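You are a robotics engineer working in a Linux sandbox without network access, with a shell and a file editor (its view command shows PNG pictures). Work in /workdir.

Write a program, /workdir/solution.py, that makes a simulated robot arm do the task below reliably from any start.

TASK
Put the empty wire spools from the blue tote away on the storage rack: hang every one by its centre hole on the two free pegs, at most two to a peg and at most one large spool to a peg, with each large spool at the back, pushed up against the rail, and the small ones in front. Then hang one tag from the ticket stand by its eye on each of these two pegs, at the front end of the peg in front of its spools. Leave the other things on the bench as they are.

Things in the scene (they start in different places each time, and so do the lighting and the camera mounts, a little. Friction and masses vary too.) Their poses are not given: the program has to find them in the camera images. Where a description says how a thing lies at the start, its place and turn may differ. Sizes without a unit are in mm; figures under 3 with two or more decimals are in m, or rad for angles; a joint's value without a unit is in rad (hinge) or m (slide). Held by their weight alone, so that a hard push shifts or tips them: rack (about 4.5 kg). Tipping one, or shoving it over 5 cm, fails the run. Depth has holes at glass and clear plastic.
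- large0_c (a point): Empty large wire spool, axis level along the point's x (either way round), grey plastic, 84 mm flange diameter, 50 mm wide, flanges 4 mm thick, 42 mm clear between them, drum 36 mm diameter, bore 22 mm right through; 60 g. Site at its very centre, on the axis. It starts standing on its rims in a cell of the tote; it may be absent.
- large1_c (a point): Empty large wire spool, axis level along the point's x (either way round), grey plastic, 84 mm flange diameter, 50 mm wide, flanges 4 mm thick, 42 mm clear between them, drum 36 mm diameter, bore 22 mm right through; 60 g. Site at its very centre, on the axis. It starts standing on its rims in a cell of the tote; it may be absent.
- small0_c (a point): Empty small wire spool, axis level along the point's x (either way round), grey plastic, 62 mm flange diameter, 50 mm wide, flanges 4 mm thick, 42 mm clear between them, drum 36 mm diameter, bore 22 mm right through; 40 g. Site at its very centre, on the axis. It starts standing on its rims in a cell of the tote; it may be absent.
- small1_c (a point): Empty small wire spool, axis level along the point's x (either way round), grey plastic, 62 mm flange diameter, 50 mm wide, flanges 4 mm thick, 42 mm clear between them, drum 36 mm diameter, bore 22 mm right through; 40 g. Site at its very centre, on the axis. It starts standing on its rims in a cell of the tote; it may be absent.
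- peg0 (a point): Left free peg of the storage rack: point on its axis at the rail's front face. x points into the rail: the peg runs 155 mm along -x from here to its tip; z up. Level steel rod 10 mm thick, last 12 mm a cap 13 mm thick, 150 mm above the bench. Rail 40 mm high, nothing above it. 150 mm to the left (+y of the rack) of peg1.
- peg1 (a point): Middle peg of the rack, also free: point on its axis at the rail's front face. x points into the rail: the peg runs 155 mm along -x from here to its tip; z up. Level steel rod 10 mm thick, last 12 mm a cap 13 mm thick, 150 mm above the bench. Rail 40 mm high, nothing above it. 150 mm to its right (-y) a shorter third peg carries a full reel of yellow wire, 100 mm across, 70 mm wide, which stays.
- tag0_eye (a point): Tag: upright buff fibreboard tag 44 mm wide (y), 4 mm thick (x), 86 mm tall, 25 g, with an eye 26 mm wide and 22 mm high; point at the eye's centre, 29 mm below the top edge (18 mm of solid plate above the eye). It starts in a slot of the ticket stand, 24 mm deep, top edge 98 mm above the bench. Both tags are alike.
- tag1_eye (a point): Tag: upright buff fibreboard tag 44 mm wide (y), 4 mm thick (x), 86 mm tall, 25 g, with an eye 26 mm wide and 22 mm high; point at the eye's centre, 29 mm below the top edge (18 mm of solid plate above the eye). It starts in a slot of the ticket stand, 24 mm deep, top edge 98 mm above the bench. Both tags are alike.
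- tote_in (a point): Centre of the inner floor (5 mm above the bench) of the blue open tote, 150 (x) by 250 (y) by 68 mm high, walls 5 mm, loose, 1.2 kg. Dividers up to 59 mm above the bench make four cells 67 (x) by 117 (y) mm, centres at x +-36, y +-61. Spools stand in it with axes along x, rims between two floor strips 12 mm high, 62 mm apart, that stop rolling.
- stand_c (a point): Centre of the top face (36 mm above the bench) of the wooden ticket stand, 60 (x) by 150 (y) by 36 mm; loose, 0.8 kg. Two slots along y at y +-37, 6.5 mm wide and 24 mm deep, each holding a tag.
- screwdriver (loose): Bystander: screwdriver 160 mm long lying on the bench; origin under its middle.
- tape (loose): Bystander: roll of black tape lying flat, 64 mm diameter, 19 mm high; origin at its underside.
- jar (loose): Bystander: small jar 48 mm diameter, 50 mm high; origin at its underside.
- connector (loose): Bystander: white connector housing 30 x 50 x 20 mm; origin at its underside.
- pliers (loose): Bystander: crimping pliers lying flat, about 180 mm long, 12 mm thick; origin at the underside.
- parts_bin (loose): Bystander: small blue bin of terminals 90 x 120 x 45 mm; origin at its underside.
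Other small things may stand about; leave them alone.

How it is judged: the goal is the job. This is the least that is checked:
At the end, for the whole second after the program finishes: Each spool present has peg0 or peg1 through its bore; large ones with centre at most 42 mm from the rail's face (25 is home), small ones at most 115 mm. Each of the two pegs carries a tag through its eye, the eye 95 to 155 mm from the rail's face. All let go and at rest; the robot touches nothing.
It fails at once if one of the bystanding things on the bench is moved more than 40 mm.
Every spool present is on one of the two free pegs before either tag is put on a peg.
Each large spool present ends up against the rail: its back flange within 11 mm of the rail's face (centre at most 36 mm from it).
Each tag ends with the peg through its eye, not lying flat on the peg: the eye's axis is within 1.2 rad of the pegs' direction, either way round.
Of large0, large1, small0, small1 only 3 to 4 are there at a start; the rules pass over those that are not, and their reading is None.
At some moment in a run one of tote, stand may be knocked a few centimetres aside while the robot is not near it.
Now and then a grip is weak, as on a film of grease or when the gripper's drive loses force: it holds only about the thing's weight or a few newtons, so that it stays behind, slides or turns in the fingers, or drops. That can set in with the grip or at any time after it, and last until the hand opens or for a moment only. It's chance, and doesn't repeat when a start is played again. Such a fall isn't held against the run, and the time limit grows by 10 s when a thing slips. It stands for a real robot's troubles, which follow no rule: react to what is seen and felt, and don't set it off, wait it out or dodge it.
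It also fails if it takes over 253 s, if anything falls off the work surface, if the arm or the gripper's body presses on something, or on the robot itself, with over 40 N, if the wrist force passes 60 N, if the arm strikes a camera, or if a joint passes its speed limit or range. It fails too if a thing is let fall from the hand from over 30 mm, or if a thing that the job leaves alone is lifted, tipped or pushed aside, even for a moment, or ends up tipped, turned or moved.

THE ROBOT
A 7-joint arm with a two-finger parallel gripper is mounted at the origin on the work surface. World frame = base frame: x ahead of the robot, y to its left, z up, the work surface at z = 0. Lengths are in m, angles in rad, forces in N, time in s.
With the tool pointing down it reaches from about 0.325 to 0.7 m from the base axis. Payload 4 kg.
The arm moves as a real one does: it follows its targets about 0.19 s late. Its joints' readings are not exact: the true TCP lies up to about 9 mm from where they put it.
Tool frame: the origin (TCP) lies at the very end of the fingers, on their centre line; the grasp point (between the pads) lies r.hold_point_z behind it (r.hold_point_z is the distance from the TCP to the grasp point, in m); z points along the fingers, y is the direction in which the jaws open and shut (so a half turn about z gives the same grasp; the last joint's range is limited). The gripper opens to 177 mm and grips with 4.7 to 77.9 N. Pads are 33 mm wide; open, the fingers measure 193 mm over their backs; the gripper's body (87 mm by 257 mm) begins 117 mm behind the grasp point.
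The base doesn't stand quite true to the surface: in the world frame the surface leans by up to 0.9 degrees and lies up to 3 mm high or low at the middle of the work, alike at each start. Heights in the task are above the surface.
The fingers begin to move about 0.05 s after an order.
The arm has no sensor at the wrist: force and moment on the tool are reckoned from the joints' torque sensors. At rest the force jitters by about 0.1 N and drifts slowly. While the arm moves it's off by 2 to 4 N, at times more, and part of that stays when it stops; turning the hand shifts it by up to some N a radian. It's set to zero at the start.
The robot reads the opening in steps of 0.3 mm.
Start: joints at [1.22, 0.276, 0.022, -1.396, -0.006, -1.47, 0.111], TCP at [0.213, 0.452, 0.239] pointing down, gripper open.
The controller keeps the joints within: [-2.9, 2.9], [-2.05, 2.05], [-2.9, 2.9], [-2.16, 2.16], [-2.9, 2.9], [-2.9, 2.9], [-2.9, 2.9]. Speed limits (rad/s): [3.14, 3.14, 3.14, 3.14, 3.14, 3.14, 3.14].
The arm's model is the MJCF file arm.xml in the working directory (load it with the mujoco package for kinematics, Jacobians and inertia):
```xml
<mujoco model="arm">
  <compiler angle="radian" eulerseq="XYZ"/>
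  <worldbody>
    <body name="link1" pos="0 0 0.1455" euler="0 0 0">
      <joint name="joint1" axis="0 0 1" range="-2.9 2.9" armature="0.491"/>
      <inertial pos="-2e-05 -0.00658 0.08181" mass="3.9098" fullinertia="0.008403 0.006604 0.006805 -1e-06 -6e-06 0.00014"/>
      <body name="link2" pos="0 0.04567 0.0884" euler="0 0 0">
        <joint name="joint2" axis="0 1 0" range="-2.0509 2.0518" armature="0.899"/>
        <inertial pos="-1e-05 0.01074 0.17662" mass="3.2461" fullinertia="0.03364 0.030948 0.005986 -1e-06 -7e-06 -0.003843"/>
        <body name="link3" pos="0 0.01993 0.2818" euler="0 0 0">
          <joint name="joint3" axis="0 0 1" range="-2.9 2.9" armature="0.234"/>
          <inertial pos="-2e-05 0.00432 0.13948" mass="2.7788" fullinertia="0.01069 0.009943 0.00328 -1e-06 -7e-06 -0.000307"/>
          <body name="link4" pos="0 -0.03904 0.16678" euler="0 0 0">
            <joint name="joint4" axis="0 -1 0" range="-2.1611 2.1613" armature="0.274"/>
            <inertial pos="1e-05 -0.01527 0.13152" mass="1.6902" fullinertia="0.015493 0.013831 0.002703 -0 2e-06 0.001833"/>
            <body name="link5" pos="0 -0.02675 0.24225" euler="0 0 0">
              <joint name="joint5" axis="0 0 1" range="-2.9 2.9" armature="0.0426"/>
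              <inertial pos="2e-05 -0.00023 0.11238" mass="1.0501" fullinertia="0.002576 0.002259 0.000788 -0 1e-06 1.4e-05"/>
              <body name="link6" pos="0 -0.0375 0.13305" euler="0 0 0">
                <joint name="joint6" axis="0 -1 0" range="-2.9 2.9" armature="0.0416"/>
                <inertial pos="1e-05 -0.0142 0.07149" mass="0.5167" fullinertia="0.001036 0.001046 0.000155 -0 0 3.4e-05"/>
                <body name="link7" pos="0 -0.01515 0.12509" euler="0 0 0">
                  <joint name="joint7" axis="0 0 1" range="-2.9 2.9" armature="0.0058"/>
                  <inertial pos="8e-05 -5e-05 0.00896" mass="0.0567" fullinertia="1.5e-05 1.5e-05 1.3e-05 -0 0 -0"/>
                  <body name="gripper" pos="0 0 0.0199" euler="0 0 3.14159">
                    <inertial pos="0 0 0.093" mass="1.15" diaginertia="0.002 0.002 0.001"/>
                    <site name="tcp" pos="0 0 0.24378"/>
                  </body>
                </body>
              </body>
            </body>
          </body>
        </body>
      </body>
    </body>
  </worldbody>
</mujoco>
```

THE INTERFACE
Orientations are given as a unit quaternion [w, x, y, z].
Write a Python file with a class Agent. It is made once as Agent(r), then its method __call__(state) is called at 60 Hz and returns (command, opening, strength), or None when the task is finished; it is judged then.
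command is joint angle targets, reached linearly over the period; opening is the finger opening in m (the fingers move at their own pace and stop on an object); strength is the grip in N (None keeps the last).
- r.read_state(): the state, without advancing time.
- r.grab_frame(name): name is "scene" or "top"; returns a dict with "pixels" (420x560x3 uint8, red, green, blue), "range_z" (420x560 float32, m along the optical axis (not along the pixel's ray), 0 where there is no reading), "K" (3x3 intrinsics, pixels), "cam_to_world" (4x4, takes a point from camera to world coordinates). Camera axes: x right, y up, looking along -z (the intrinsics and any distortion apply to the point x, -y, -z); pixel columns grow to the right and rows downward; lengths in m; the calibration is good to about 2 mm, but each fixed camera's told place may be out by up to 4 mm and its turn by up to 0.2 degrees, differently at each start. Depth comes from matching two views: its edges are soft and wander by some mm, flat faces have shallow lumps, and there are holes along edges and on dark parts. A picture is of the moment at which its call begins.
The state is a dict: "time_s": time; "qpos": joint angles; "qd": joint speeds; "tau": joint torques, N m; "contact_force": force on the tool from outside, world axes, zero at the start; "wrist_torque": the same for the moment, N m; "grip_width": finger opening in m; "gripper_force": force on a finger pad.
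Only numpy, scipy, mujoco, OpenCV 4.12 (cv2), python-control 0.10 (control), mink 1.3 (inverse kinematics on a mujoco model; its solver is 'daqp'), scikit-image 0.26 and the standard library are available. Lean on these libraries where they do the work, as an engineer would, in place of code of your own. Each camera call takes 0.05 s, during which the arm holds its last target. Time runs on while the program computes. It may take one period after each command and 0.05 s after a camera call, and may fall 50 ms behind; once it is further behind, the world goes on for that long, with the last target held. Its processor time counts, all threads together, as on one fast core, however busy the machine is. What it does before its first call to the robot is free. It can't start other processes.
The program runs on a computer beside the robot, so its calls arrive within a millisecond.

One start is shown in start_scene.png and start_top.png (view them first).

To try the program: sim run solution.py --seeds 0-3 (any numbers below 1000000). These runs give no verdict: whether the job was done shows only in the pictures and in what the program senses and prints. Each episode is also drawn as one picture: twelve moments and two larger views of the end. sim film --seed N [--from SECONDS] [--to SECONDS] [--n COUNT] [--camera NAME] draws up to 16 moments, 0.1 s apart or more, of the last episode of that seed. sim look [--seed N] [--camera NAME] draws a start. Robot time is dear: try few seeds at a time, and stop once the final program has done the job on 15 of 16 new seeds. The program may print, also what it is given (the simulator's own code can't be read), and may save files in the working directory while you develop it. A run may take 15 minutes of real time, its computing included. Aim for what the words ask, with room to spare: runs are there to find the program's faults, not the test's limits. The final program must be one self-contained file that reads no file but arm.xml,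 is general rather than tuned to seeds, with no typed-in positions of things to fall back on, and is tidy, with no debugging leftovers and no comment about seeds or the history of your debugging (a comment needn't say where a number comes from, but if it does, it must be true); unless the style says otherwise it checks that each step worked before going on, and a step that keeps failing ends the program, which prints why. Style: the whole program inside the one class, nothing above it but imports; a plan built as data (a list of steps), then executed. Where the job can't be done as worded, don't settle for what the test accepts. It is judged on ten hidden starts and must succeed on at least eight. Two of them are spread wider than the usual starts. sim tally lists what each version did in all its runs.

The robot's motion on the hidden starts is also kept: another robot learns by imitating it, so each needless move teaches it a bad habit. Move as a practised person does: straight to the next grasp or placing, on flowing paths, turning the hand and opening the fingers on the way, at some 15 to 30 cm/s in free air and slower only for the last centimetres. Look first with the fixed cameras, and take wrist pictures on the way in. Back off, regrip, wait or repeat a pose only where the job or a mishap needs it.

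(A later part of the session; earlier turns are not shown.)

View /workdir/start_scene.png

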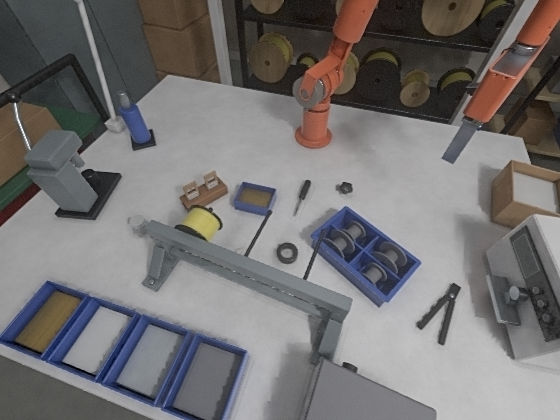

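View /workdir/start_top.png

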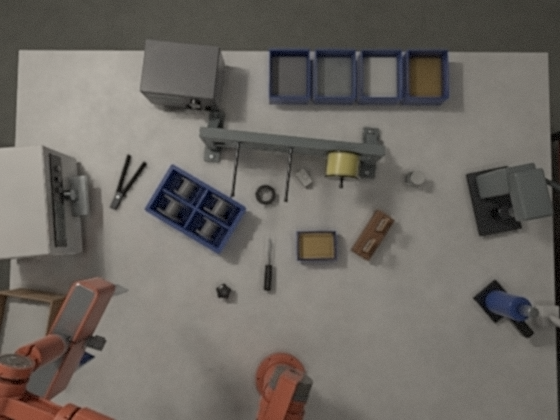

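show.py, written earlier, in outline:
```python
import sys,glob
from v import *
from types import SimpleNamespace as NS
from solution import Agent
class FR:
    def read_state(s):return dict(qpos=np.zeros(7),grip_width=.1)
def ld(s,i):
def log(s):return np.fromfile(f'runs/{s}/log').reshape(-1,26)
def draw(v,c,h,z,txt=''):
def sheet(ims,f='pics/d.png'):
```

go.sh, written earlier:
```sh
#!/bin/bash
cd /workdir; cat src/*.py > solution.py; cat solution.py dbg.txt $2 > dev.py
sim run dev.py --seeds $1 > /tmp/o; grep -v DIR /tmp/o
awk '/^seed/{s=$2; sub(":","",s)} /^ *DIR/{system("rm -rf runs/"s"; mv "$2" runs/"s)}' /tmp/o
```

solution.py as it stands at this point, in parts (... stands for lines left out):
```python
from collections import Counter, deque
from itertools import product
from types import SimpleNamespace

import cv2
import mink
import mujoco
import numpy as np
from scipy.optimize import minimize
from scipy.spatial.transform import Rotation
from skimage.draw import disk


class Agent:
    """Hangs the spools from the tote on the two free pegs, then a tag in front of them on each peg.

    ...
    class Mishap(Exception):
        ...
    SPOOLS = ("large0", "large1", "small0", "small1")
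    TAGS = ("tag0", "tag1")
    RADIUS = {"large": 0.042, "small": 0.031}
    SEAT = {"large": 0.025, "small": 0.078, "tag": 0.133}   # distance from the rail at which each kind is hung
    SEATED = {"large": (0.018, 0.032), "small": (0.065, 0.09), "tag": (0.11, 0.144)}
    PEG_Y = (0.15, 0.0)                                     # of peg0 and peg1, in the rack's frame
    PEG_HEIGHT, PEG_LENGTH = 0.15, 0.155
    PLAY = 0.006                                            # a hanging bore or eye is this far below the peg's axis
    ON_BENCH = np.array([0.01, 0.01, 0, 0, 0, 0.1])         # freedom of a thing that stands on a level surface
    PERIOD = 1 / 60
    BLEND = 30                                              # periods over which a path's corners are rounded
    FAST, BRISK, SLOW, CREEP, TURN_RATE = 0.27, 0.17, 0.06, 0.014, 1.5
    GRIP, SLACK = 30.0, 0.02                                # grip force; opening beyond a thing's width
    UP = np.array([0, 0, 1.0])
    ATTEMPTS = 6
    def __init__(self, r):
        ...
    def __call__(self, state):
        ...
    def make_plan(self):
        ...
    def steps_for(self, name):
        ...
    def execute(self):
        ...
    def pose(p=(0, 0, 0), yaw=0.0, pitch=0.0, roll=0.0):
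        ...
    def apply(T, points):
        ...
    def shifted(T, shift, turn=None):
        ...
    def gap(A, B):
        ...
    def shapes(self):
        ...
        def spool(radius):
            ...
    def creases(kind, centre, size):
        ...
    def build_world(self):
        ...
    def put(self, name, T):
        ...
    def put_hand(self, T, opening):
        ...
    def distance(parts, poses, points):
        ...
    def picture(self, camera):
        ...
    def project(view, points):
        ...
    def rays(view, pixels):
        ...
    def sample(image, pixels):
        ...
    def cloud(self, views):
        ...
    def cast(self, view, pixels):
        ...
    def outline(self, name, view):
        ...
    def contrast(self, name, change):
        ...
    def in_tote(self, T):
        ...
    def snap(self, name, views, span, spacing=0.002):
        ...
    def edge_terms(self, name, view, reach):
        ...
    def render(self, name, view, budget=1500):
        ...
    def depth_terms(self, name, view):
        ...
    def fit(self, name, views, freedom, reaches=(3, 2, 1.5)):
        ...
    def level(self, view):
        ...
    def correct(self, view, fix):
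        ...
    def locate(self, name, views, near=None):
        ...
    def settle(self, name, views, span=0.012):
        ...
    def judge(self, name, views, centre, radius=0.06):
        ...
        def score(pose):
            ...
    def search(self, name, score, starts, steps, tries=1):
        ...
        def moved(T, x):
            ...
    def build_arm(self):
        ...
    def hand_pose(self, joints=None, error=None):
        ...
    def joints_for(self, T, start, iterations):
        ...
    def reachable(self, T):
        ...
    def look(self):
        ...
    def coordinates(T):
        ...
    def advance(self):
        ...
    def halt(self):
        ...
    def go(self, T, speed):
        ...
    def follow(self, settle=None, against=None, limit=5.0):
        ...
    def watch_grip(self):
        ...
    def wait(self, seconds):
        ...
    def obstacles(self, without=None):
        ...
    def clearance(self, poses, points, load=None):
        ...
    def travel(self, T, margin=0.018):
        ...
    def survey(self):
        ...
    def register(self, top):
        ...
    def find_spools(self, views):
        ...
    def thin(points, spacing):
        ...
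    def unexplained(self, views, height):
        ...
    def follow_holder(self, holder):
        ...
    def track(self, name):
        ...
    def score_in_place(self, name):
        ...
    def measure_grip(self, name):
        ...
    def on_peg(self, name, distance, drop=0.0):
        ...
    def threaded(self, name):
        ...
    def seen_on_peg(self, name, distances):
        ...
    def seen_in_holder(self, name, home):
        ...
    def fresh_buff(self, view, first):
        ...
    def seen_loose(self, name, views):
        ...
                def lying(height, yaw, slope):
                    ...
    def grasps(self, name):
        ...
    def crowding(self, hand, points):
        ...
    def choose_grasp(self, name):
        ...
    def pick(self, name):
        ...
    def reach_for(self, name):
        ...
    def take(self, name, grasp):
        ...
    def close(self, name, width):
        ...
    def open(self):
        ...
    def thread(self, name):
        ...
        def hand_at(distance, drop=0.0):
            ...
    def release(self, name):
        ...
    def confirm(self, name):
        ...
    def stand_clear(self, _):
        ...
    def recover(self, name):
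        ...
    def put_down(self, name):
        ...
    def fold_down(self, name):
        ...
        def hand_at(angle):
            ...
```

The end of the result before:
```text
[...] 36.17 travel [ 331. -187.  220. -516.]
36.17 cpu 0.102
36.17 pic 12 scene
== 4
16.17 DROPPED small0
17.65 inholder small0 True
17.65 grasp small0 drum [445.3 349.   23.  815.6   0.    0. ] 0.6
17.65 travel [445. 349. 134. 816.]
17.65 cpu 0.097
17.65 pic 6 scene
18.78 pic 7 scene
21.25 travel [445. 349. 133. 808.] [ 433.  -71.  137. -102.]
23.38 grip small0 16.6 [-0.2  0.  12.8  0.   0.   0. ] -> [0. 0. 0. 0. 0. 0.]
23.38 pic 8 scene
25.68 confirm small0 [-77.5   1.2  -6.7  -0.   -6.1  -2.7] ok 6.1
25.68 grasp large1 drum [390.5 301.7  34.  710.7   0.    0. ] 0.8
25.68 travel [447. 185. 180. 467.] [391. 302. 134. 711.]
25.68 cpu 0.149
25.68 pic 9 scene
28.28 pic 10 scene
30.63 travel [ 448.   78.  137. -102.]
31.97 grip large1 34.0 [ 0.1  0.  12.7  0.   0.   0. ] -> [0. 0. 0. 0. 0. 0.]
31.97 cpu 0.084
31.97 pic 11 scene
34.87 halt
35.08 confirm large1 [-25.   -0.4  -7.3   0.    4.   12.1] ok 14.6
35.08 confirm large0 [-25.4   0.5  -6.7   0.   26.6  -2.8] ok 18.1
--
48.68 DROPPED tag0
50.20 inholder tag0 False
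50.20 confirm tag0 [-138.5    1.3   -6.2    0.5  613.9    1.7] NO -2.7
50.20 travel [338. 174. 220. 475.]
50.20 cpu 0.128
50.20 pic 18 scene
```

```bash
cd /workdir; sed -i 's/^from scipy.spatial.transform/from scipy.spatial import KDTree\n&/' src/0_head.py; wc -l src/*; python -m pyflakes solution.py 2>&1 | head -3
cat > drop.txt <<'E'

Dbg=Agent
class Agent(Dbg):
    """test only: short plan; opens the fingers in transit, once for a spool and once for a tag"""
    plan={};tt=0
    def make_plan(s):
        Dbg.make_plan(s); g=np.random.default_rng(int(abs(s.first_views[0].T[1,3])*1e3)); sp=[n for n in s.SPOOLS if n in s.holder]
        a=sp[g.integers(len(sp))]; b=[t for t in s.TAGS if s.peg[t]==s.peg[a]][0]
        s.plan={a:g.uniform(.4,1.4),b:g.uniform(.5,1.4)}
        return s.steps_for(a)+s.steps_for(b)+[(s.stand_clear,None)]
    def __call__(s,st):
        o=Dbg.__call__(s,st)
        if o is None: return o
        s.tt=s.tt+1/60 if s.held else 0
        if s.held in s.plan and s.tt>s.plan[s.held]:
            if s.tt>s.plan[s.held]+.25: s.p('DROPPED',s.held); del s.plan[s.held]
            return o[0],s.held_width+.003,o[2]
        return o
E
./go.sh 1-6 drop.txt | grep -v drawn; for s in 1 2 3 4 5 6; do echo == $s; grep -vE "look|track|travel|cpu 0.[012]" runs/$s/txt | cut -c1-150 | awk '/pic/{printf " #%s",$3;next}{printf "\n%s",$0}' | head -40; done
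```

```text
  109 src/0_head.py
  128 src/1_model.py
  251 src/2_vision.py
  165 src/3_motion.py
  215 src/4_task.py
  271 src/5_act.py
 1139 total
solution.py:830:50: undefined name 'KDTree'
solution.py:837:20: undefined name 'KDTree'
solution.py:1103:24: undefined name 'KDTree'
seed 1: ran (62.83 s, 6.2 s of it while the program computed)
  peaks (forces smoothed over 0.04 s; joint_speed as a share of its limit): {'wrist_N': 22.22, 'joint_speed': 0.65}
  printed:
    7.4 s: large1: slipped out of the fingers; trying again
    38.4 s: tag1: slipped out of the fingers; trying again
    45.9 s: tag1: the fingers met something on the way in; trying again
    50.0 s: tag1: no room to grasp it; trying again
    53.7 s: tag1: no room to grasp it; trying again
    57.1 s: tag1: no room to grasp it; trying again
    Giving up after 6 attempts: tag1: no room to grasp it
seed 2: ran (64.71 s, 4.09 s of it while the program computed)
  peaks (forces smoothed over 0.04 s; joint_speed as a share of its limit): {'wrist_N': 23.69, 'joint_speed': 0.77}
  printed:
    6.2 s: large0: slipped out of the fingers; trying again
    13.8 s: large0: the grip went slack; gripping again
    37.9 s: tag0: slipped out of the fingers; trying again
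    47.2 s: tag0: the fingers met something on the way in; trying again
    63.4 s: tag0: did not go onto the peg; trying again
    63.4 s: tag0: no room to put it down; trying again
    63.4 s: tag0: no room to put it down; trying again
    Giving up after 6 attempts: tag0: no room to put it down
seed 3: ran (64.26 s, 7.42 s of it while the program computed)
  peaks (forces smoothed over 0.04 s; joint_speed as a share of its limit): {'wrist_N': 10.04, 'joint_speed': 0.77}
  printed:
    6.4 s: small0: slipped out of the fingers; trying again
    14.0 s: small0: the fingers met something on the way in; trying again
    43.8 s: tag0: slipped out of the fingers; trying again
    47.1 s: tag0: no room to grasp it; trying again
    50.9 s: tag0: no room to grasp it; trying again
    54.6 s: tag0: no room to grasp it; trying again
    58.3 s: tag0: no room to grasp it; trying again
    Giving up after 6 attempts: tag0: no room to grasp it
seed 4: ran (55.69 s, 5.64 s of it while the program computed)
  peaks (forces smoothed over 0.04 s; joint_speed as a share of its limit): {'wrist_N': 5.77, 'joint_speed': 0.29}
  printed:
    5.8 s: small0: slipped out of the fingers; trying again
    15.4 s: small0: the fingers closed to 78 mm; trying again
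    25.2 s: small0: the fingers closed to 78 mm; trying again
    34.9 s: small0: the fingers closed to 79 mm; trying again
    44.5 s: small0: the fingers closed to 77 mm; trying again
    Giving up after 6 attempts: small0: the fingers closed to 77 mm
seed 5: stopped at 72.78 s: the force at the wrist passed 60 N (72.78 s, 5.66 s of it while the program computed)
  peaks (forces smoothed over 0.04 s; joint_speed as a share of its limit): {'wrist_N': 62.66, 'joint_speed': 0.73}
  printed:
    6.2 s: small0: slipped out of the fingers; trying again
    36.4 s: tag0: slipped out of the fingers; trying again
    45.4 s: tag0: the fingers closed to 39 mm; trying again
    53.4 s: tag0: the fingers closed to 1 mm; trying again
    63.5 s: tag0: the fingers closed to 1 mm; trying again
seed 6: ran (58.85 s, 6.3 s of it while the program computed)
  peaks (forces smoothed over 0.04 s; joint_speed as a share of its limit): {'wrist_N': 52.44, 'joint_speed': 0.69}
  printed:
    6.4 s: small0: slipped out of the fingers; trying again
    24.5 s: tag1: slipped out of the fingers; trying again
    32.3 s: tag1: the fingers closed to 33 mm; trying again
    36.2 s: tag1: no room to grasp it; trying again
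    44.8 s: tag1: the fingers met something on the way in; trying again
    48.6 s: tag1: no room to grasp it; trying again
    Giving up after 6 attempts: tag1: the fingers met something on the way in
6 run
== 1

0.00 halt
0.00 grasp large1 drum [496.7 317.8  34.  264.5   0.    0. ] 0.6
0.00 cpu 0.997 #0 #1 #2
7.28 DROPPED large1
8.79 inholder large1 False
8.79 confirm large1 [ 2.9 -2.  -6.4 -0.   5.8 -6.5] NO -34.9 #3
10.82 loose large1 (array([422.2, 281.2,  87.4]), array([26.8,  5.7, 96.2]), array([-96.3,   0. ,  26.8]))
10.82 grasp large1 rim [ 430.1  288.   101.3  847.6 -574.2  232.7] 6.0
10.82 cpu 0.993 #4 #5 #6
19.17 halt
20.83 inholder large1 False
20.83 confirm large1 [ 3.  -2.3 -6.4 -0.   7.  -9.3] NO -34.4 #7
23.03 loose large1 (array([314.4, 262.2,  42. ]), array([92.1, 38.9,  0. ]), array([  0.,   0., 100.]))
23.03 grasp large1 drum [314.4 262.2  29.  399.6   0.    0. ] 0.4
23.03 cpu 0.568 #8 #9 #10
29.51 grip large1 35.9 [ 0.   0.  12.8  0.   0.   0. ] -> [0. 0. 0. 0. 0. 0.] #11
32.46 halt
32.67 confirm large1 [-23.9  -2.9  -6.7   0.   -3.8   9.9] ok 16.3
32.67 grasp tag1 edges [ 363.2 -384.1   61.  1223.2    0.     0. ] 1.2 #12 #13
38.21 DROPPED tag1
39.66 inholder tag1 False
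39.66 confirm tag1 [-158.6   -6.2   -6.3    2.7  677.1    7.5] NO -1.1 #14
41.73 loose tag1 (array([ 76.6, 745.4,  70.1]), array([ 3.2, -7.9, 99.6]), array([-99.7,  -7.5,   2.7]))
41.73 grasp tag1 flat [ 67.1 744.7  70.   66.8 -73.1  81.1] 0.7
41.73 cpu 0.782 #15 #16 #17
45.85 halt
47.23 inholder tag1 False
47.23 confirm tag1 [-158.7   -5.6   -6.3    3.9  688.    10.9] NO -1.1 #18
50.02 loose tag1 (array([ 67.3, 715.7,  67. ]), array([15.4, -4.1, 98.7]), array([-21.1, -97.7,  -0.8]))
50.02 cpu 0.89 #19 #20
51.83 inholder tag1 False
51.83 confirm tag1 [-158.3   -2.8   -6.7    6.7  678.7   19.1] NO -1.3 #21
53.68 loose tag1 (array([ 74.5, 743.5,  68.1]), array([-1.1, -3.6, 99.9]), array([-98.7, -16.1,  -1.7]))
53.68 cpu 0.91 #22 #23
55.23 inholder tag1 False
55.23 confirm tag1 [-158.    -7.9   -6.5    7.9  679.2   22.1] NO -1.2 #24
57.08 loose tag1 (array([ 73.8, 744.4,  67.9]), array([-0.3, -3.9, 99.9]), array([-100. ,   -0.7,   -0.3]))
57.08 cpu 1.023 #25 #26
58.88 inholder tag1 False
== 2

0.00 halt
0.00 grasp large0 drum [ 460.5  397.8   34.  -218.1    0.     0. ] 0.8
0.00 cpu 0.925 #0 #1 #2
6.04 DROPPED large0
7.51 inholder large0 False
7.51 confirm large0 [ 3.5 -0.7 -6.1  0.   0.2  4.7] NO -28.2 #3
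9.61 loose large0 (array([294.7, 141.5,  25. ]), array([  0.,   0., 100.]), array([-100.,    0.,    0.]))
9.61 grasp large0 rim [ 288.2  144.2   40.9 -392.7  785.4   -0. ] 5.6
9.61 cpu 0.477 #4 #5 #6
13.75 halt
18.25 halt
19.92 inholder large0 False
19.92 confirm large0 [ 3.6 -0.8 -6.2 -0.  -2.6  3.3] NO -30.1 #7
22.12 loose large0 (array([205. , 328.4,  42. ]), array([-93. ,  36.7,   0. ]), array([  0.,   0., 100.]))
22.12 grasp large0 drum [ 205.   328.4   29.  -376.     0.     0. ] 0.5
22.12 cpu 0.508 #8 #9 #10
28.32 grip large0 32.8 [ 0.3  0.  12.8  0.   0.   0. ] -> [0. 0. 0. 0. 0. 0.] #11
31.18 halt
31.39 confirm large0 [-24.2  -1.4  -6.2  -0.  -12.8   7.4] ok 14.9
31.39 grasp tag0 edges [ 381.3 -362.4   61.   456.3    0.     0. ] 0.5 #12 #13
37.71 DROPPED tag0
39.16 inholder tag0 False
39.16 confirm tag0 [-147.    -6.5   -5.3    1.3  637.5    3.9] NO -2.7 #14
41.19 loose tag0 (array([ 65.6, 714.2,  65. ]), array([ 2.1, -8.6, 99.6]), array([-41.2, -90.8,  -6.9]))
41.19 grasp tag0 flat [  61.7  705.5   64.  1139.2 -169.3   55.3] 2.1
41.19 cpu 1.504 #15 #16 #17
47.20 halt
48.62 inholder tag0 False
48.62 confirm tag0 [-107.5   -5.    -5.9    0.3  603.4    0.9] NO -2.7 #18
51.23 loose tag0 (array([ 279.2, -226.3,   56.8]), array([59.1, 31.7, 74.2]), array([-70.1, -25.2,  66.7]))
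51.23 grasp tag0 flat [ 278.3 -225.8   67.1  400.7  131.9  -73.9] 1.1
51.23 cpu 0.904 #19 #20 #21
62.21 grip tag0 2.3 [-15.1   0.  -18.4   0.    0.    0. ] -> [ -1.5   0.  -13.8   0.  496.4   0. ] #22
63.41 halt== 3

0.00 halt
0.00 grasp small0 drum [ 505.4  437.9   23.  -463.6    0.     0. ] 1.0
0.00 cpu 0.891 #0 #1 #2
6.20 DROPPED small0
7.67 inholder small0 False
7.67 confirm small0 [-70.2  -0.7  -6.5   0.  -13.2 -12.9] NO -38.5 #3
9.70 loose small0 (array([494.2, 257.6,  79.3]), array([-75.2, -40. ,  52.3]), array([49. , 19.1, 85. ]))
9.70 grasp small0 drum [ 491.5  249.8   69.3  488.3  550.9 -450. ] 2.9
9.70 cpu 0.954 #4 #5 #6
14.02 halt
15.40 inholder small0 False
15.40 confirm small0 [-67.8  -1.5  -6.4   0.    1.6  12.6] NO -37.9 #7
17.90 loose small0 (array([493.2, 258.5,  77.8]), array([-76.3, -33.8,  55. ]), array([50.9, 20.9, 83.5]))
17.90 grasp small0 rim [ 476.6  254.1   81.1  139.7 -157.   329.4] 4.4
17.90 cpu 0.933 #8 #9 #10
25.99 halt
27.66 inholder small0 False
27.66 confirm small0 [-68.   -1.4  -6.5   0.   -3.8  12.7] NO -39.7 #11
29.88 loose small0 (array([376. , 176.2,  31. ]), array([-35.7,  93.4,   0. ]), array([  0.,   0., 100.]))
29.88 grasp small0 drum [  376.    176.2    18.  -1205.4     0.      0. ] 1.0
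29.88 cpu 0.516 #12 #13 #14
35.90 grip small0 20.0 [ 0.1  0.  12.9  0.   0.   0. ] -> [ 0.   0.  -2.5  0.   0.   0. ] #15
38.22 confirm small0 [-79.7   1.2  -7.1  -0.    0.9 -11.7] ok 20.3
38.22 grasp tag0 edges [ 453.6 -191.4   61.  1409.9    0.     0. ] 1.4 #16 #17
43.61 DROPPED tag0
45.04 inholder tag0 False
45.04 confirm tag0 [-119.3   -1.8   -5.1   -1.6  588.8   -5.4] NO -0.1 #18
47.14 loose tag0 (array([388.5, -57.4,  20.2]), array([ -1.8,   2.2, 100. ]), array([-95.7, -28.8,  -1.1]))
47.14 cpu 0.969 #19 #20
48.98 inholder tag0 False
48.98 confirm tag0 [-116.4    1.8   -6.    -1.1  587.8   -3.8] NO -0.1 #21
50.88 loose tag0 (array([401.8, -57.8,  21. ]), array([-0.8,  4.3, 99.9]), array([-97.7, -21.4,   0.2]))
50.88 cpu 0.93 #22 #23
52.77 inholder tag0 False
52.77 confirm tag0 [-117.8   -1.8   -5.6   -0.7  617.    -2.1] NO -0.0 #24
54.62 loose tag0 (array([391.3, -60.3,  19.8]), array([ -2.5,   0.7, 100. ]), array([-92.3, -38.5,  -2.1]))
54.62 cpu 0.883 #25 #26
56.40 inholder tag0 False
56.40 confirm tag0 [-117.1   -0.7   -6.1   -0.7  531.7   -2.4] NO -0.1 #27
== 4

0.00 halt
0.00 grasp small0 drum [448.9 349.   23.  721.6   0.    0. ] 0.6
0.00 cpu 0.894 #0 #1 #2
5.59 DROPPED small0
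7.06 inholder small0 False
7.06 confirm small0 [-121.3   -0.2   -6.2   -0.    -0.7   -0.6] NO -42.8 #3
9.07 loose small0 (array([457.1, 340.2,  36.5]), array([-19. ,  23.8,  95.2]), array([ 36.6, -88.3,  29.4]))
9.07 grasp small0 rim [ 449.9  349.3   49.5 -897.5  475.6    0. ] 5.1
9.07 cpu 0.887 #4 #5 #6
16.89 inholder small0 False
16.89 confirm small0 [-120.3   -0.5   -6.3    0.    -1.    -0.2] NO -41.9 #7
19.11 loose small0 (array([457.2, 340.3,  36.9]), array([-18.6,  19.7,  96.3]), array([ 37.3, -89.2,  25.5]))
19.11 grasp small0 rim [ 449.6  348.4   50.3 -813.   511.     0. ] 5.3
19.11 cpu 1.058 #8 #9 #10
26.66 inholder small0 False
26.66 confirm small0 [-120.5   -0.2   -6.3    0.    -2.     0.2] NO -43.8 #11
28.88 loose small0 (array([457.1, 339.8,  37.6]), array([-18.3,  25.5,  95. ]), array([ 67.3, -67.2,  31. ]))
28.88 grasp small0 rim [ 450.3  349.4   50.5 -948.2  466.6   -0. ] 5.3
28.88 cpu 0.985 #12 #13 #14
36.32 inholder small0 False
36.32 confirm small0 [-120.5   -0.2   -6.3    0.    -1.8    0.1] NO -43.7 #15
38.53 loose small0 (array([457.1, 340.3,  36.9]), array([-19.5,  23.5,  95.2]), array([ 67.3, -67.4,  30.4]))
38.53 grasp small0 rim [ 449.7  349.2   49.9 -877.9  475.5    0. ] 5.2
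38.53 cpu 1.039 #16 #17 #18
45.94 inholder small0 False
45.94 confirm small0 [-120.8   -0.3   -6.4    0.    -2.7    0.4] NO -42.7 #19
48.16 loose small0 (array([456.9, 340.2,  37. ]), array([-16.7,  20.1,  96.5]), array([ 68.2, -68.3,  26.1]))
48.16 grasp small0 rim [ 449.9  348.7   50.5 -878.5  520.6    0. ] 5.4
48.16 cpu 1.314 #20 #21 #22== 5

0.00 halt
0.00 grasp small0 drum [ 497.   321.7   23.  -515.2    0.     0. ] 1.1
0.00 cpu 0.914 #0 #1 #2
6.03 DROPPED small0
7.49 inholder small0 False
7.49 confirm small0 [-120.     0.3   -6.9    0.     4.1   29.2] NO -37.0 #3
9.62 loose small0 (array([467. , 244.5,  64.4]), array([62.1, 24. , 74.6]), array([-76.7,  -1.2,  64.2]))
9.62 grasp small0 rim [ 482.2  245.    73.  -166.3 -196.4 -500.4] 4.9
9.62 cpu 0.965 #4 #5 #6
17.85 halt
19.52 inholder small0 False
19.52 confirm small0 [-119.3    1.3   -6.9    0.    -2.3   12.8] NO -38.6 #7
21.63 loose small0 (array([358. , 339.4,  31. ]), array([-93.9,  34.4,   0. ]), array([  0.,   0., 100.]))
21.63 grasp small0 drum [ 358.   339.4   18.  -351.5    0.     0. ] 0.3
21.63 cpu 0.68 #8 #9 #10
28.26 grip small0 21.4 [ 0.1  0.  12.8  0.   0.   0. ] -> [0. 0. 0. 0. 0. 0.] #11
30.56 confirm small0 [-78.1   0.1  -6.   -0.   24.1  -7. ] ok 18.8
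30.56 grasp tag0 edges [ 474.7 -365.3   61.   257.7    0.     0. ] 0.3 #12 #13
36.26 DROPPED tag0
37.52 inholder tag0 False
37.52 confirm tag0 [-108.8   -2.8   -6.5   -0.3  367.5   -1.6] NO -0.1 #14
39.67 loose tag0 (array([ 65.6, 710.9,  70.3]), array([12.8, -0.7, 99.2]), array([-61.3, -78.7,   7.4]))
39.67 grasp tag0 flat [  62.1  705.1   78.1  840.8 -522.5  121.3] 2.5
39.67 cpu 1.709 #15 #16 #17
44.52 halt
46.82 inholder tag0 True
46.82 grasp tag0 edges [ 474.6 -365.3   61.   253.5    0.     0. ] 0.4 #18 #19
54.85 inholder tag0 False
54.85 confirm tag0 [-113.7    1.7   -6.1    0.5  485.1    2. ] NO 0.0 #20
57.30 loose tag0 (array([ 525.2, -457.5,   33.4]), array([ -1.8,  -0.7, 100. ]), array([ 30.2, -95.3,  -0.2]))
57.30 grasp tag0 flat [ 528.1 -466.7   33.  1879.9 -101.6  -19.6] 2.2
57.30 cpu 1.513 #21 #22 #23
62.39 halt
64.94 inholder tag0 False
64.94 confirm tag0 [-107.6   -1.1   -6.5    0.9  281.2    6.3] NO 0.0 #24
67.67 loose tag0 (array([ 63.5, 710.6,  69.3]), array([ 7.2, -0.2, 99.7]), array([-54.2, -84. ,   3.8]))
67.67 grasp tag0 flat [  60.1  704.2   79.9  931.3 -810.4   88.7] 3.8
67.67 cpu 1.383 #25 #26 #27
72.71 halt== 6

0.00 halt
0.00 grasp small0 drum [ 402.6  361.    28.1 -562.6    0.   150. ] 2.1
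0.00 cpu 0.99 #0 #1 #2
6.23 DROPPED small0
7.67 inholder small0 False
7.67 confirm small0 [-83.2  -1.   -6.5  -0.   -2.9   5.1] NO -37.2 #3
9.70 loose small0 (array([502.1, 117. ,  35.2]), array([ 85. , -47.3,  23.1]), array([-22.2,   7.6,  97.2]))
9.70 grasp small0 drum [ 504.8  115.5   22.5 -507.3 -233.4    0. ] 1.0
9.70 cpu 0.866 #4 #5 #6
16.00 grip small0 20.0 [-0.1  0.  12.8  0.   0.   0. ] -> [0. 0. 0. 0. 0. 0.] #7
18.08 grip small0 15.8 [-0.1  0.  12.8  0.   0.   0. ] -> [ 0.   0.  -3.7  0.   0.   0. ] #8
18.48 confirm small0 [-83.1   0.3  -6.9   0.   22.9   3.6] ok 19.5
18.48 grasp tag1 edges [ 283.2 -324.1   61.  1097.     0.     0. ] 1.1 #9 #10
24.36 DROPPED tag1
25.84 inholder tag1 False
25.84 confirm tag1 [-119.3   -3.3   -6.4    0.8  584.5    2.7] NO -0.1 #11
27.80 loose tag1 (array([130.6, 686.6,  65.9]), array([ 10.9, -34.5,  93.2]), array([ 99. ,  -4.1, -13.1]))
27.80 grasp tag1 flat [ 140.   686.3   64.4 3135.  -225.7 -352.8] 4.1
27.80 cpu 1.109 #12 #13 #14
31.41 halt
33.73 inholder tag1 False
33.73 confirm tag1 [-119.3   -2.2   -7.5   -3.1  578.   -10.1] NO -0.1 #15
36.23 loose tag1 (array([134.9, 676.9,  72.7]), array([ -2.9, -94.4,  33. ]), array([ 99.2,  -6.9, -11. ]))
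36.23 cpu 1.253 #16 #17
37.96 inholder tag1 False
37.96 confirm tag1 [-118.4    2.5   -6.4    0.3  478.3    1.1] NO -0.1 #18
39.81 loose tag1 (array([ 95.4, 707. ,  68.8]), array([ 0.3,  6.4, 99.8]), array([ 57. , -82. ,   5.1]))
39.81 grasp tag1 flat [  99.8  701.5   79.6 2136.5 -798.5   55.3] 5.1
39.81 cpu 1.826 #19 #20 #21
44.76 halt
46.17 inholder tag1 False
46.17 confirm tag1 [-117.2    3.3   -6.7   -0.8  446.7   -3.4] NO -0.1 #22
48.58 loose tag1 (array([131.2, 681. ,  62.9]), array([  7.1, -66.9,  74. ]), array([ 98.8,  -5.3, -14.3]))
48.58 cpu 0.896 #23 #24
50.21 inholder tag1 False
50.21 confirm tag1 [-116.    -1.7   -6.8   -1.1  428.4   -5. ] NO 0.0 #25
52.06 loose tag1 (array([ 82.6, 707.8,  67. ]), array([ -1.7,  -0.9, 100. ]), array([ -8.6, -99.6,  -1.1]))
52.06 grasp tag1 flat [  81.8  698.3   66.5 1486.  -110.9  -16.1] 2.0
52.06 cpu 1.747 #26 #27 #28
```

```bash
cd /workdir; cat > a7.py <<'E'
from show import *
ims=[]
for s,i,t in[(1,15,38.2),(2,15,37.7),(3,19,43.6),(5,15,36.2),(6,12,24.3),(4,4,5.6)]:
    L=log(s);p=L[np.searchsorted(L[:,0],t),1:4]*(1,1,0.2)
    for k in(0,1):ims.append(draw(ld(s,i+k),p,40,6,f'{s}'))
sheet(ims)
L=log(6);i=np.searchsorted(L[:,0],44.76);print(np.c_[L[:,0],L[:,1:4]*1000,L[:,7:10]][i-6:i+18].round(2))
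L=log(6);i=np.searchsorted(L[:,0],31.41);print(np.c_[L[:,0],L[:,1:4]*1000,L[:,7:10]][i-10:i+40:2].round(2))
E
python a7.py; sim film --seed 2 --from 55 --to 63.5 --n 12
```

View /workdir/pics/d.png

```text
[[ 44.68 124.27 664.13 124.15  -3.77  -0.44   4.32]
 [ 44.69 124.11 664.7  123.52  -4.01  -0.89   4.41]
 [ 44.71 123.93 665.31 122.9   -4.08  -0.63   4.35]
 [ 44.72 123.72 665.91 122.23  -4.    -0.67   4.52]
 [ 44.74 123.5  666.5  121.58  -3.65  -1.85   5.7 ]
 [ 44.76 123.35 666.85 121.09  -1.71  -7.84  13.7 ]
 [ 44.78 123.42 666.71 121.13  -3.2   -6.13  13.87]
 [ 44.79 123.87 666.8  121.1   -6.22  -8.19  15.59]
 [ 44.81 123.76 667.03 120.88  -6.49 -13.49  21.89]
 [ 44.82 123.64 667.19 120.75  -5.29 -16.58  24.81]
 [ 44.84 123.74 667.13 120.83  -6.46 -14.58  21.61]
 [ 44.86 123.75 667.08 120.91  -6.26 -13.74  20.02]
 [ 44.88 123.71 667.09 120.88  -5.54 -13.7   21.49]
 [ 44.89 123.73 667.03 120.84  -5.5  -13.03  21.55]
 [ 44.91 123.7  666.99 120.89  -5.39 -12.23  19.98]
 [ 44.92 123.68 666.99 120.92  -4.91 -11.88  19.66]
 [ 44.94 123.67 666.97 120.91  -4.81 -11.72  19.98]
 [ 44.96 123.68 666.95 120.92  -4.78 -11.23  19.86]
 [ 44.98 123.68 666.93 120.94  -4.63 -10.95  19.43]
 [ 44.99 123.67 666.95 120.95  -4.57 -10.92  19.4 ]
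 [ 45.01 123.66 666.93 120.94  -4.61 -10.77  19.58]
 [ 45.02 123.67 666.93 120.96  -4.61 -10.89  19.34]
 [ 45.04 123.69 666.95 120.96  -4.61 -11.02  19.29]
 [ 45.06 123.68 666.95 120.95  -4.64 -11.12  19.15]]
[[ 31.26 150.1  671.86 108.02  -6.79  -3.38   1.68]
 [ 31.29 149.78 672.76 106.34  -6.57  -3.18   1.9 ]
 [ 31.32 149.32 673.41 104.4   -6.87  -2.84   2.2 ]
 [ 31.36 148.79 673.96 102.3   -6.78  -2.38   1.74]
 [ 31.39 148.23 674.56 100.12  -7.01  -4.19   3.27]
 [ 31.42 148.36 674.76  99.7   -8.47 -13.43  17.66]
 [ 31.46 148.32 674.88  99.37 -11.38 -22.23  34.24]
 [ 31.49 148.31 674.85  99.43 -10.96 -19.81  29.5 ]
 [ 31.52 148.34 674.86  99.41 -11.39 -20.34  30.94]
 [ 31.56 148.28 674.86  99.5  -10.25 -18.04  26.09]
 [ 31.59 148.31 674.84  99.57 -10.37 -16.57  23.11]
 [ 31.62 148.26 674.85  99.62  -9.65 -15.66  21.19]
 [ 31.66 148.29 674.83  99.64  -9.59 -15.05  20.23]
 [ 31.69 148.28 674.83  99.66  -9.33 -14.51  19.1 ]
 [ 31.72 148.27 674.8   99.67  -9.17 -13.74  18.6 ]
 [ 31.76 148.27 674.8   99.69  -9.05 -13.26  18.07]
 [ 31.79 148.25 674.78  99.7   -8.94 -12.93  17.74]
 [ 31.82 148.26 674.8   99.72  -8.86 -12.62  17.52]
 [ 31.86 148.28 674.76  99.7   -8.72 -12.32  17.29]
 [ 31.89 148.24 674.77  99.7   -8.73 -12.18  17.14]
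 [ 31.92 148.27 674.77  99.72  -8.7  -11.98  17.01]
 [ 31.96 148.26 674.76  99.73  -8.68 -11.92  16.96]
 [ 31.99 148.27 674.75  99.71  -8.62 -11.83  16.86]
 [ 32.02 148.3  675.66 100.14  -7.33  -5.57  13.71]
 [ 32.06 148.46 677.76 100.73  -5.37  -2.47  12.48]]
picture: /workdir/pics/part_0_2.png
```

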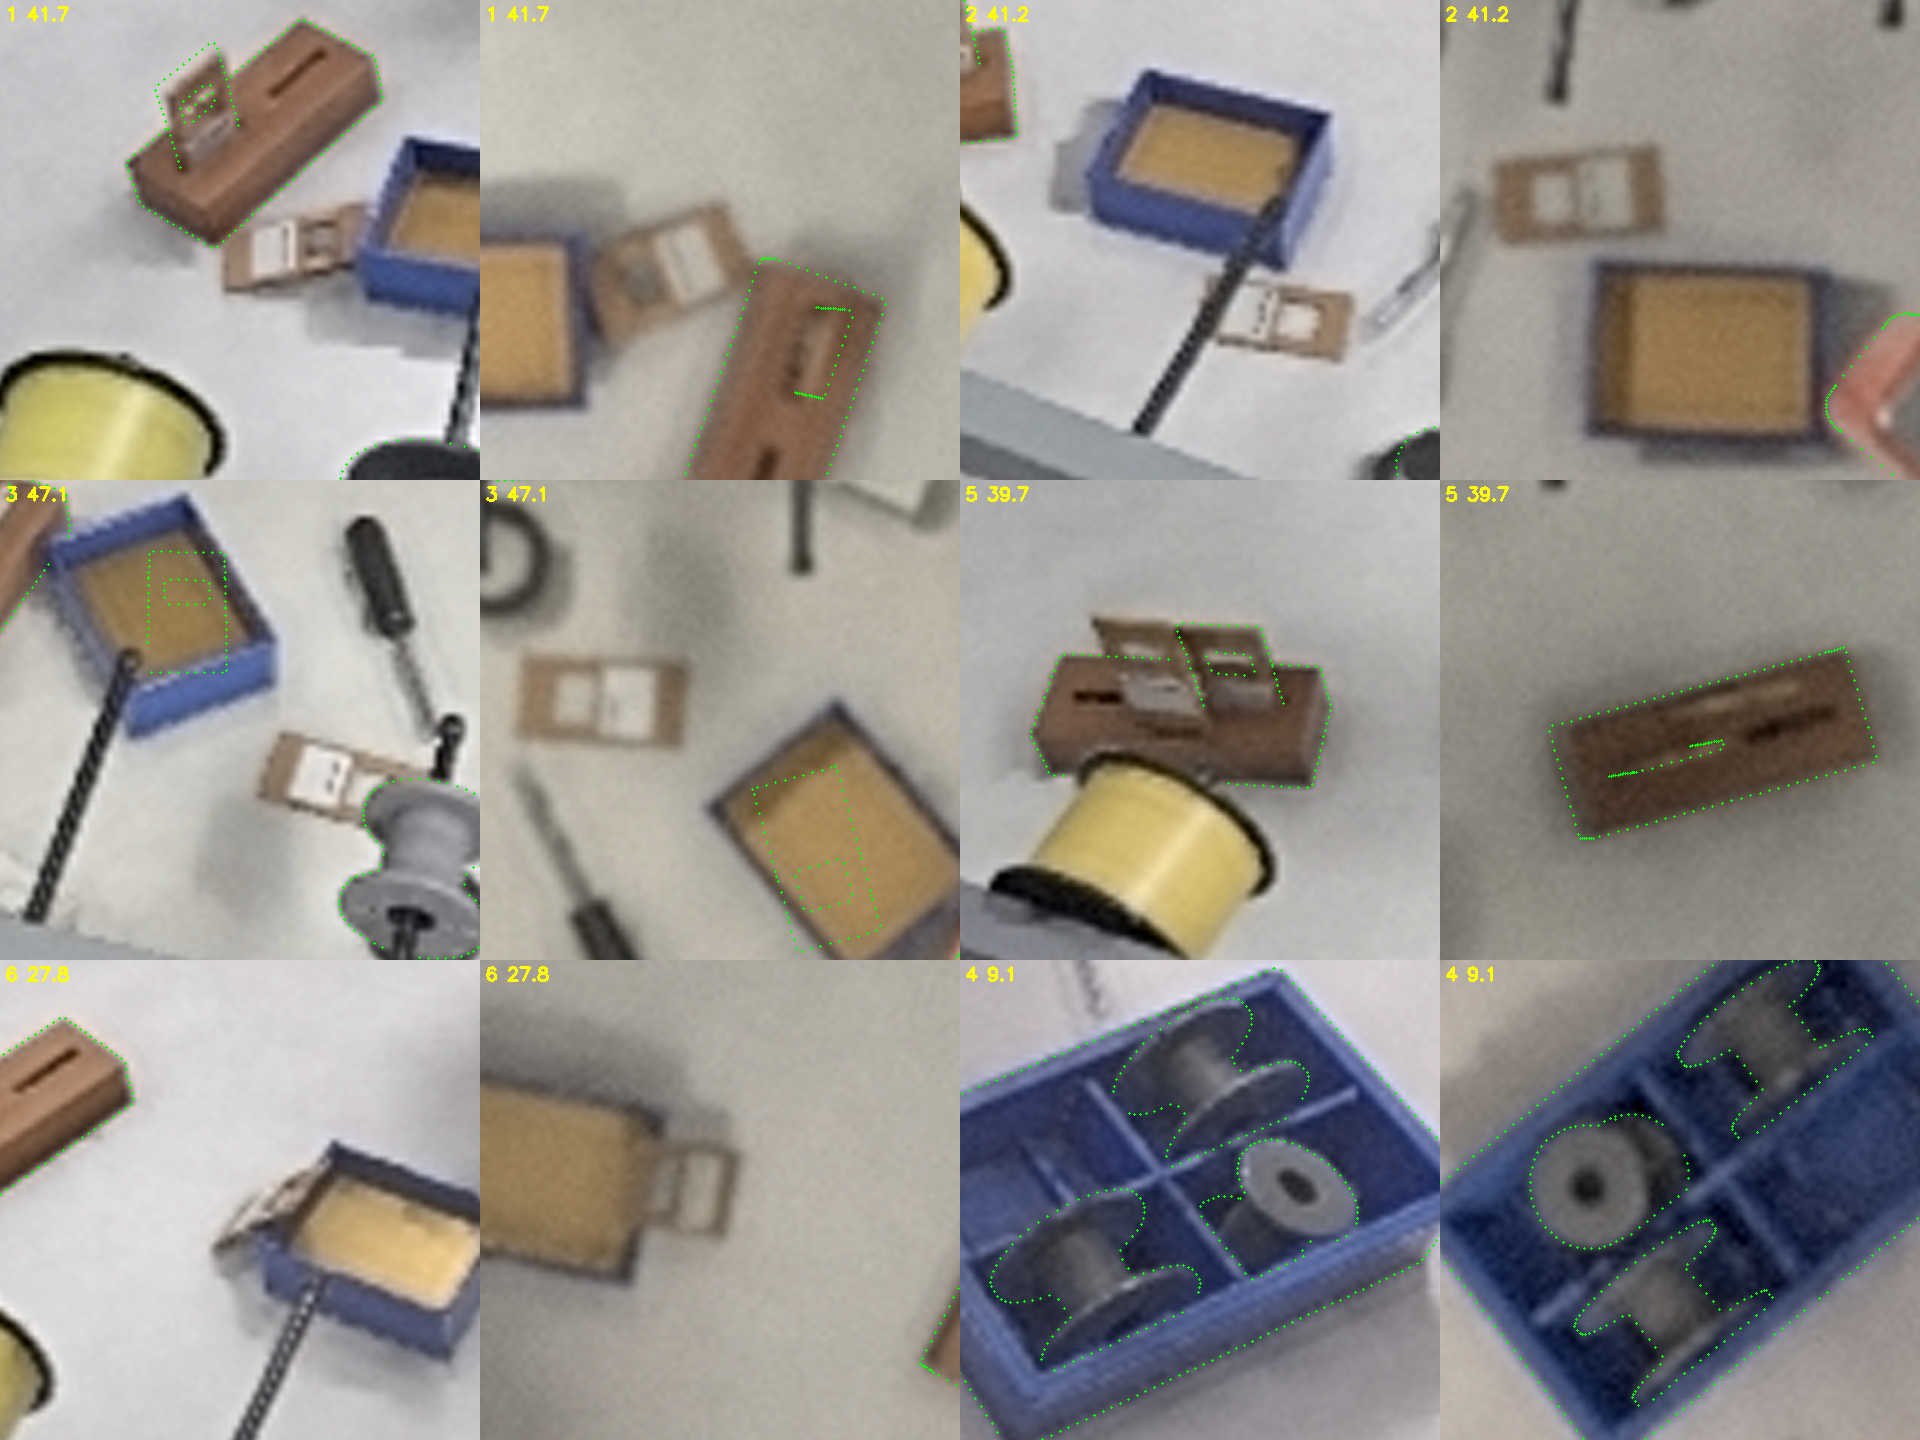

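```bash
cd /workdir; python - <<'E'
from show import *
ims=[]
for i in(19,20,21):ims.append(draw(ld(2,i),(.28,-.226,.05),40,6))
v=ld(2,22);ims.append(draw(v,a.at['hand'][:3,3],40,6));sheet(ims)
L=log(2);i=np.searchsorted(L[:,0],55);print(np.c_[L[:,0],L[:,1:4]*1000,L[:,7:10],L[:,10]*1000,L[:,11]][i::12].round(1))
E
mkdir -p keep; cp -r runs/[1-6] keep/; for s in 1 2 3 4 5 6; do ln -sfn ../keep/$s runs/k$s; done
```

View /workdir/pics/d.png

```text
[[  55.   284.3 -218.9  104.4   -1.2   -1.4    0.7   63.9    0. ]
 [  55.2  281.  -222.8   89.8   -0.8   -0.7    1.    63.9    0. ]
 [  55.4  278.5 -225.5   77.4   -0.9    0.     0.    63.9    0. ]
 [  55.6  278.3 -225.9   72.5   -0.9   -1.1   -0.1   63.9    0. ]
 [  55.8  278.3 -226.    70.2   -0.6   -0.9    0.6   63.9    0. ]
 [  56.   278.2 -226.    68.1   -0.9   -1.     0.6   63.9    0. ]
 [  56.2  278.2 -225.9   66.1   -0.9   -0.9    0.7   63.9    0. ]
 [  56.4  278.  -226.3   64.2   -0.9   -1.    -0.1   63.9    0. ]
 [  56.6  278.2 -226.4   62.8   -0.7   -0.6    0.    63.9    0. ]
 [  56.8  278.3 -226.4   62.4   -0.7   -0.8   -0.2   63.9    0. ]
 [  57.   278.4 -226.1   62.3   -0.5   -1.    -0.4   63.9    0. ]
 [  57.2  278.3 -226.2   62.3   -0.7   -1.2   -0.4   63.9    0. ]
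 [  57.4  278.8 -226.    62.1   -0.6   -1.1   -0.5   63.9    0. ]
 [  57.6  278.4 -225.8   62.2   -1.1   -0.3    0.6   43.8   29.6]
 [  57.8  278.5 -225.8   62.3   -0.8   -0.4   -0.8   43.8   29.5]
 [  58.   277.3 -225.4   65.    -1.3   -1.1   -1.7   43.8   29.5]
 [  58.2  276.8 -226.1   84.    -1.    -0.9   -0.6   43.8   29.5]
 [  58.4  279.5 -215.6  106.7   -1.1   -0.9   -0.4   43.8   29.5]
 [  58.6  297.  -177.4  118.    -0.7   -0.9    0.3   43.8   29.5]
 [  58.8  318.2 -129.8  125.    -1.3   -1.1   -0.8   43.8   29.5]
 [  59.   340.2  -80.4  132.    -0.    -1.3   -1.4   43.8   29.5]
 [  59.2  361.9  -29.6  138.    -2.    -0.8   -0.    43.8   29.5]
 [  59.4  382.9   19.6  144.1   -0.4   -2.7   -0.2   43.8   29.5]
 [  59.6  404.    68.5  150.1   -1.    -1.5   -0.3   43.8   29.5]
 [  59.8  427.1  107.9  154.9   -1.3   -0.9   -0.5   44.6    9.8]
 [  60.   452.1  119.5  158.    -2.6   -1.    -1.4   44.6    9.8]
 [  60.2  466.8  119.1  164.8   -2.9   -2.    -0.2   44.6    9.8]
 [  60.4  474.9  120.1  173.8   -2.1   -1.6   -0.3   44.6    9.8]
 [  60.6  483.4  119.8  181.9   -1.4   -1.5   -0.1   44.6    9.8]
 [  60.8  491.8  118.7  187.9   -2.6   -0.8   -1.4   43.8   10. ]
 [  61.   502.5  118.6  191.6   -4.9   -0.9   -1.4   43.5   10. ]
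 [  61.2  510.7  117.6  193.4   -3.7   -1.6   -0.8   43.5   10. ]
 [  61.4  512.9  116.9  193.8   -3.5   -1.1   -0.3   43.2   10. ]
 [  61.6  513.   116.5  193.9   -4.4   -1.1    0.4   43.    30. ]
 [  61.8  511.4  115.9  193.2   -1.8   -1.2    0.1   43.    30. ]
 [  62.   493.9  116.5  186.1   -0.9   -1.    -0.4   43.    30. ]
 [  62.2  479.2  119.4  173.4   -1.3   -0.1   -0.    43.    30. ]
 [  62.5  482.8  119.2  168.4   -1.2   -0.4   -0.1   43.    30. ]
 [  62.7  494.5  117.2  169.    -0.9   -2.    -0.4   43.    30. ]
 [  62.9  491.8  114.1  176.6   -1.2   -0.7   -0.4   43.    30. ]
 [  63.1  489.3  116.3  184.2   -3.    -0.7   -0.1   43.    30. ]
 [  63.3  493.4  118.1  185.6   -4.6   -0.2   -0.8   43.    30. ]]
```

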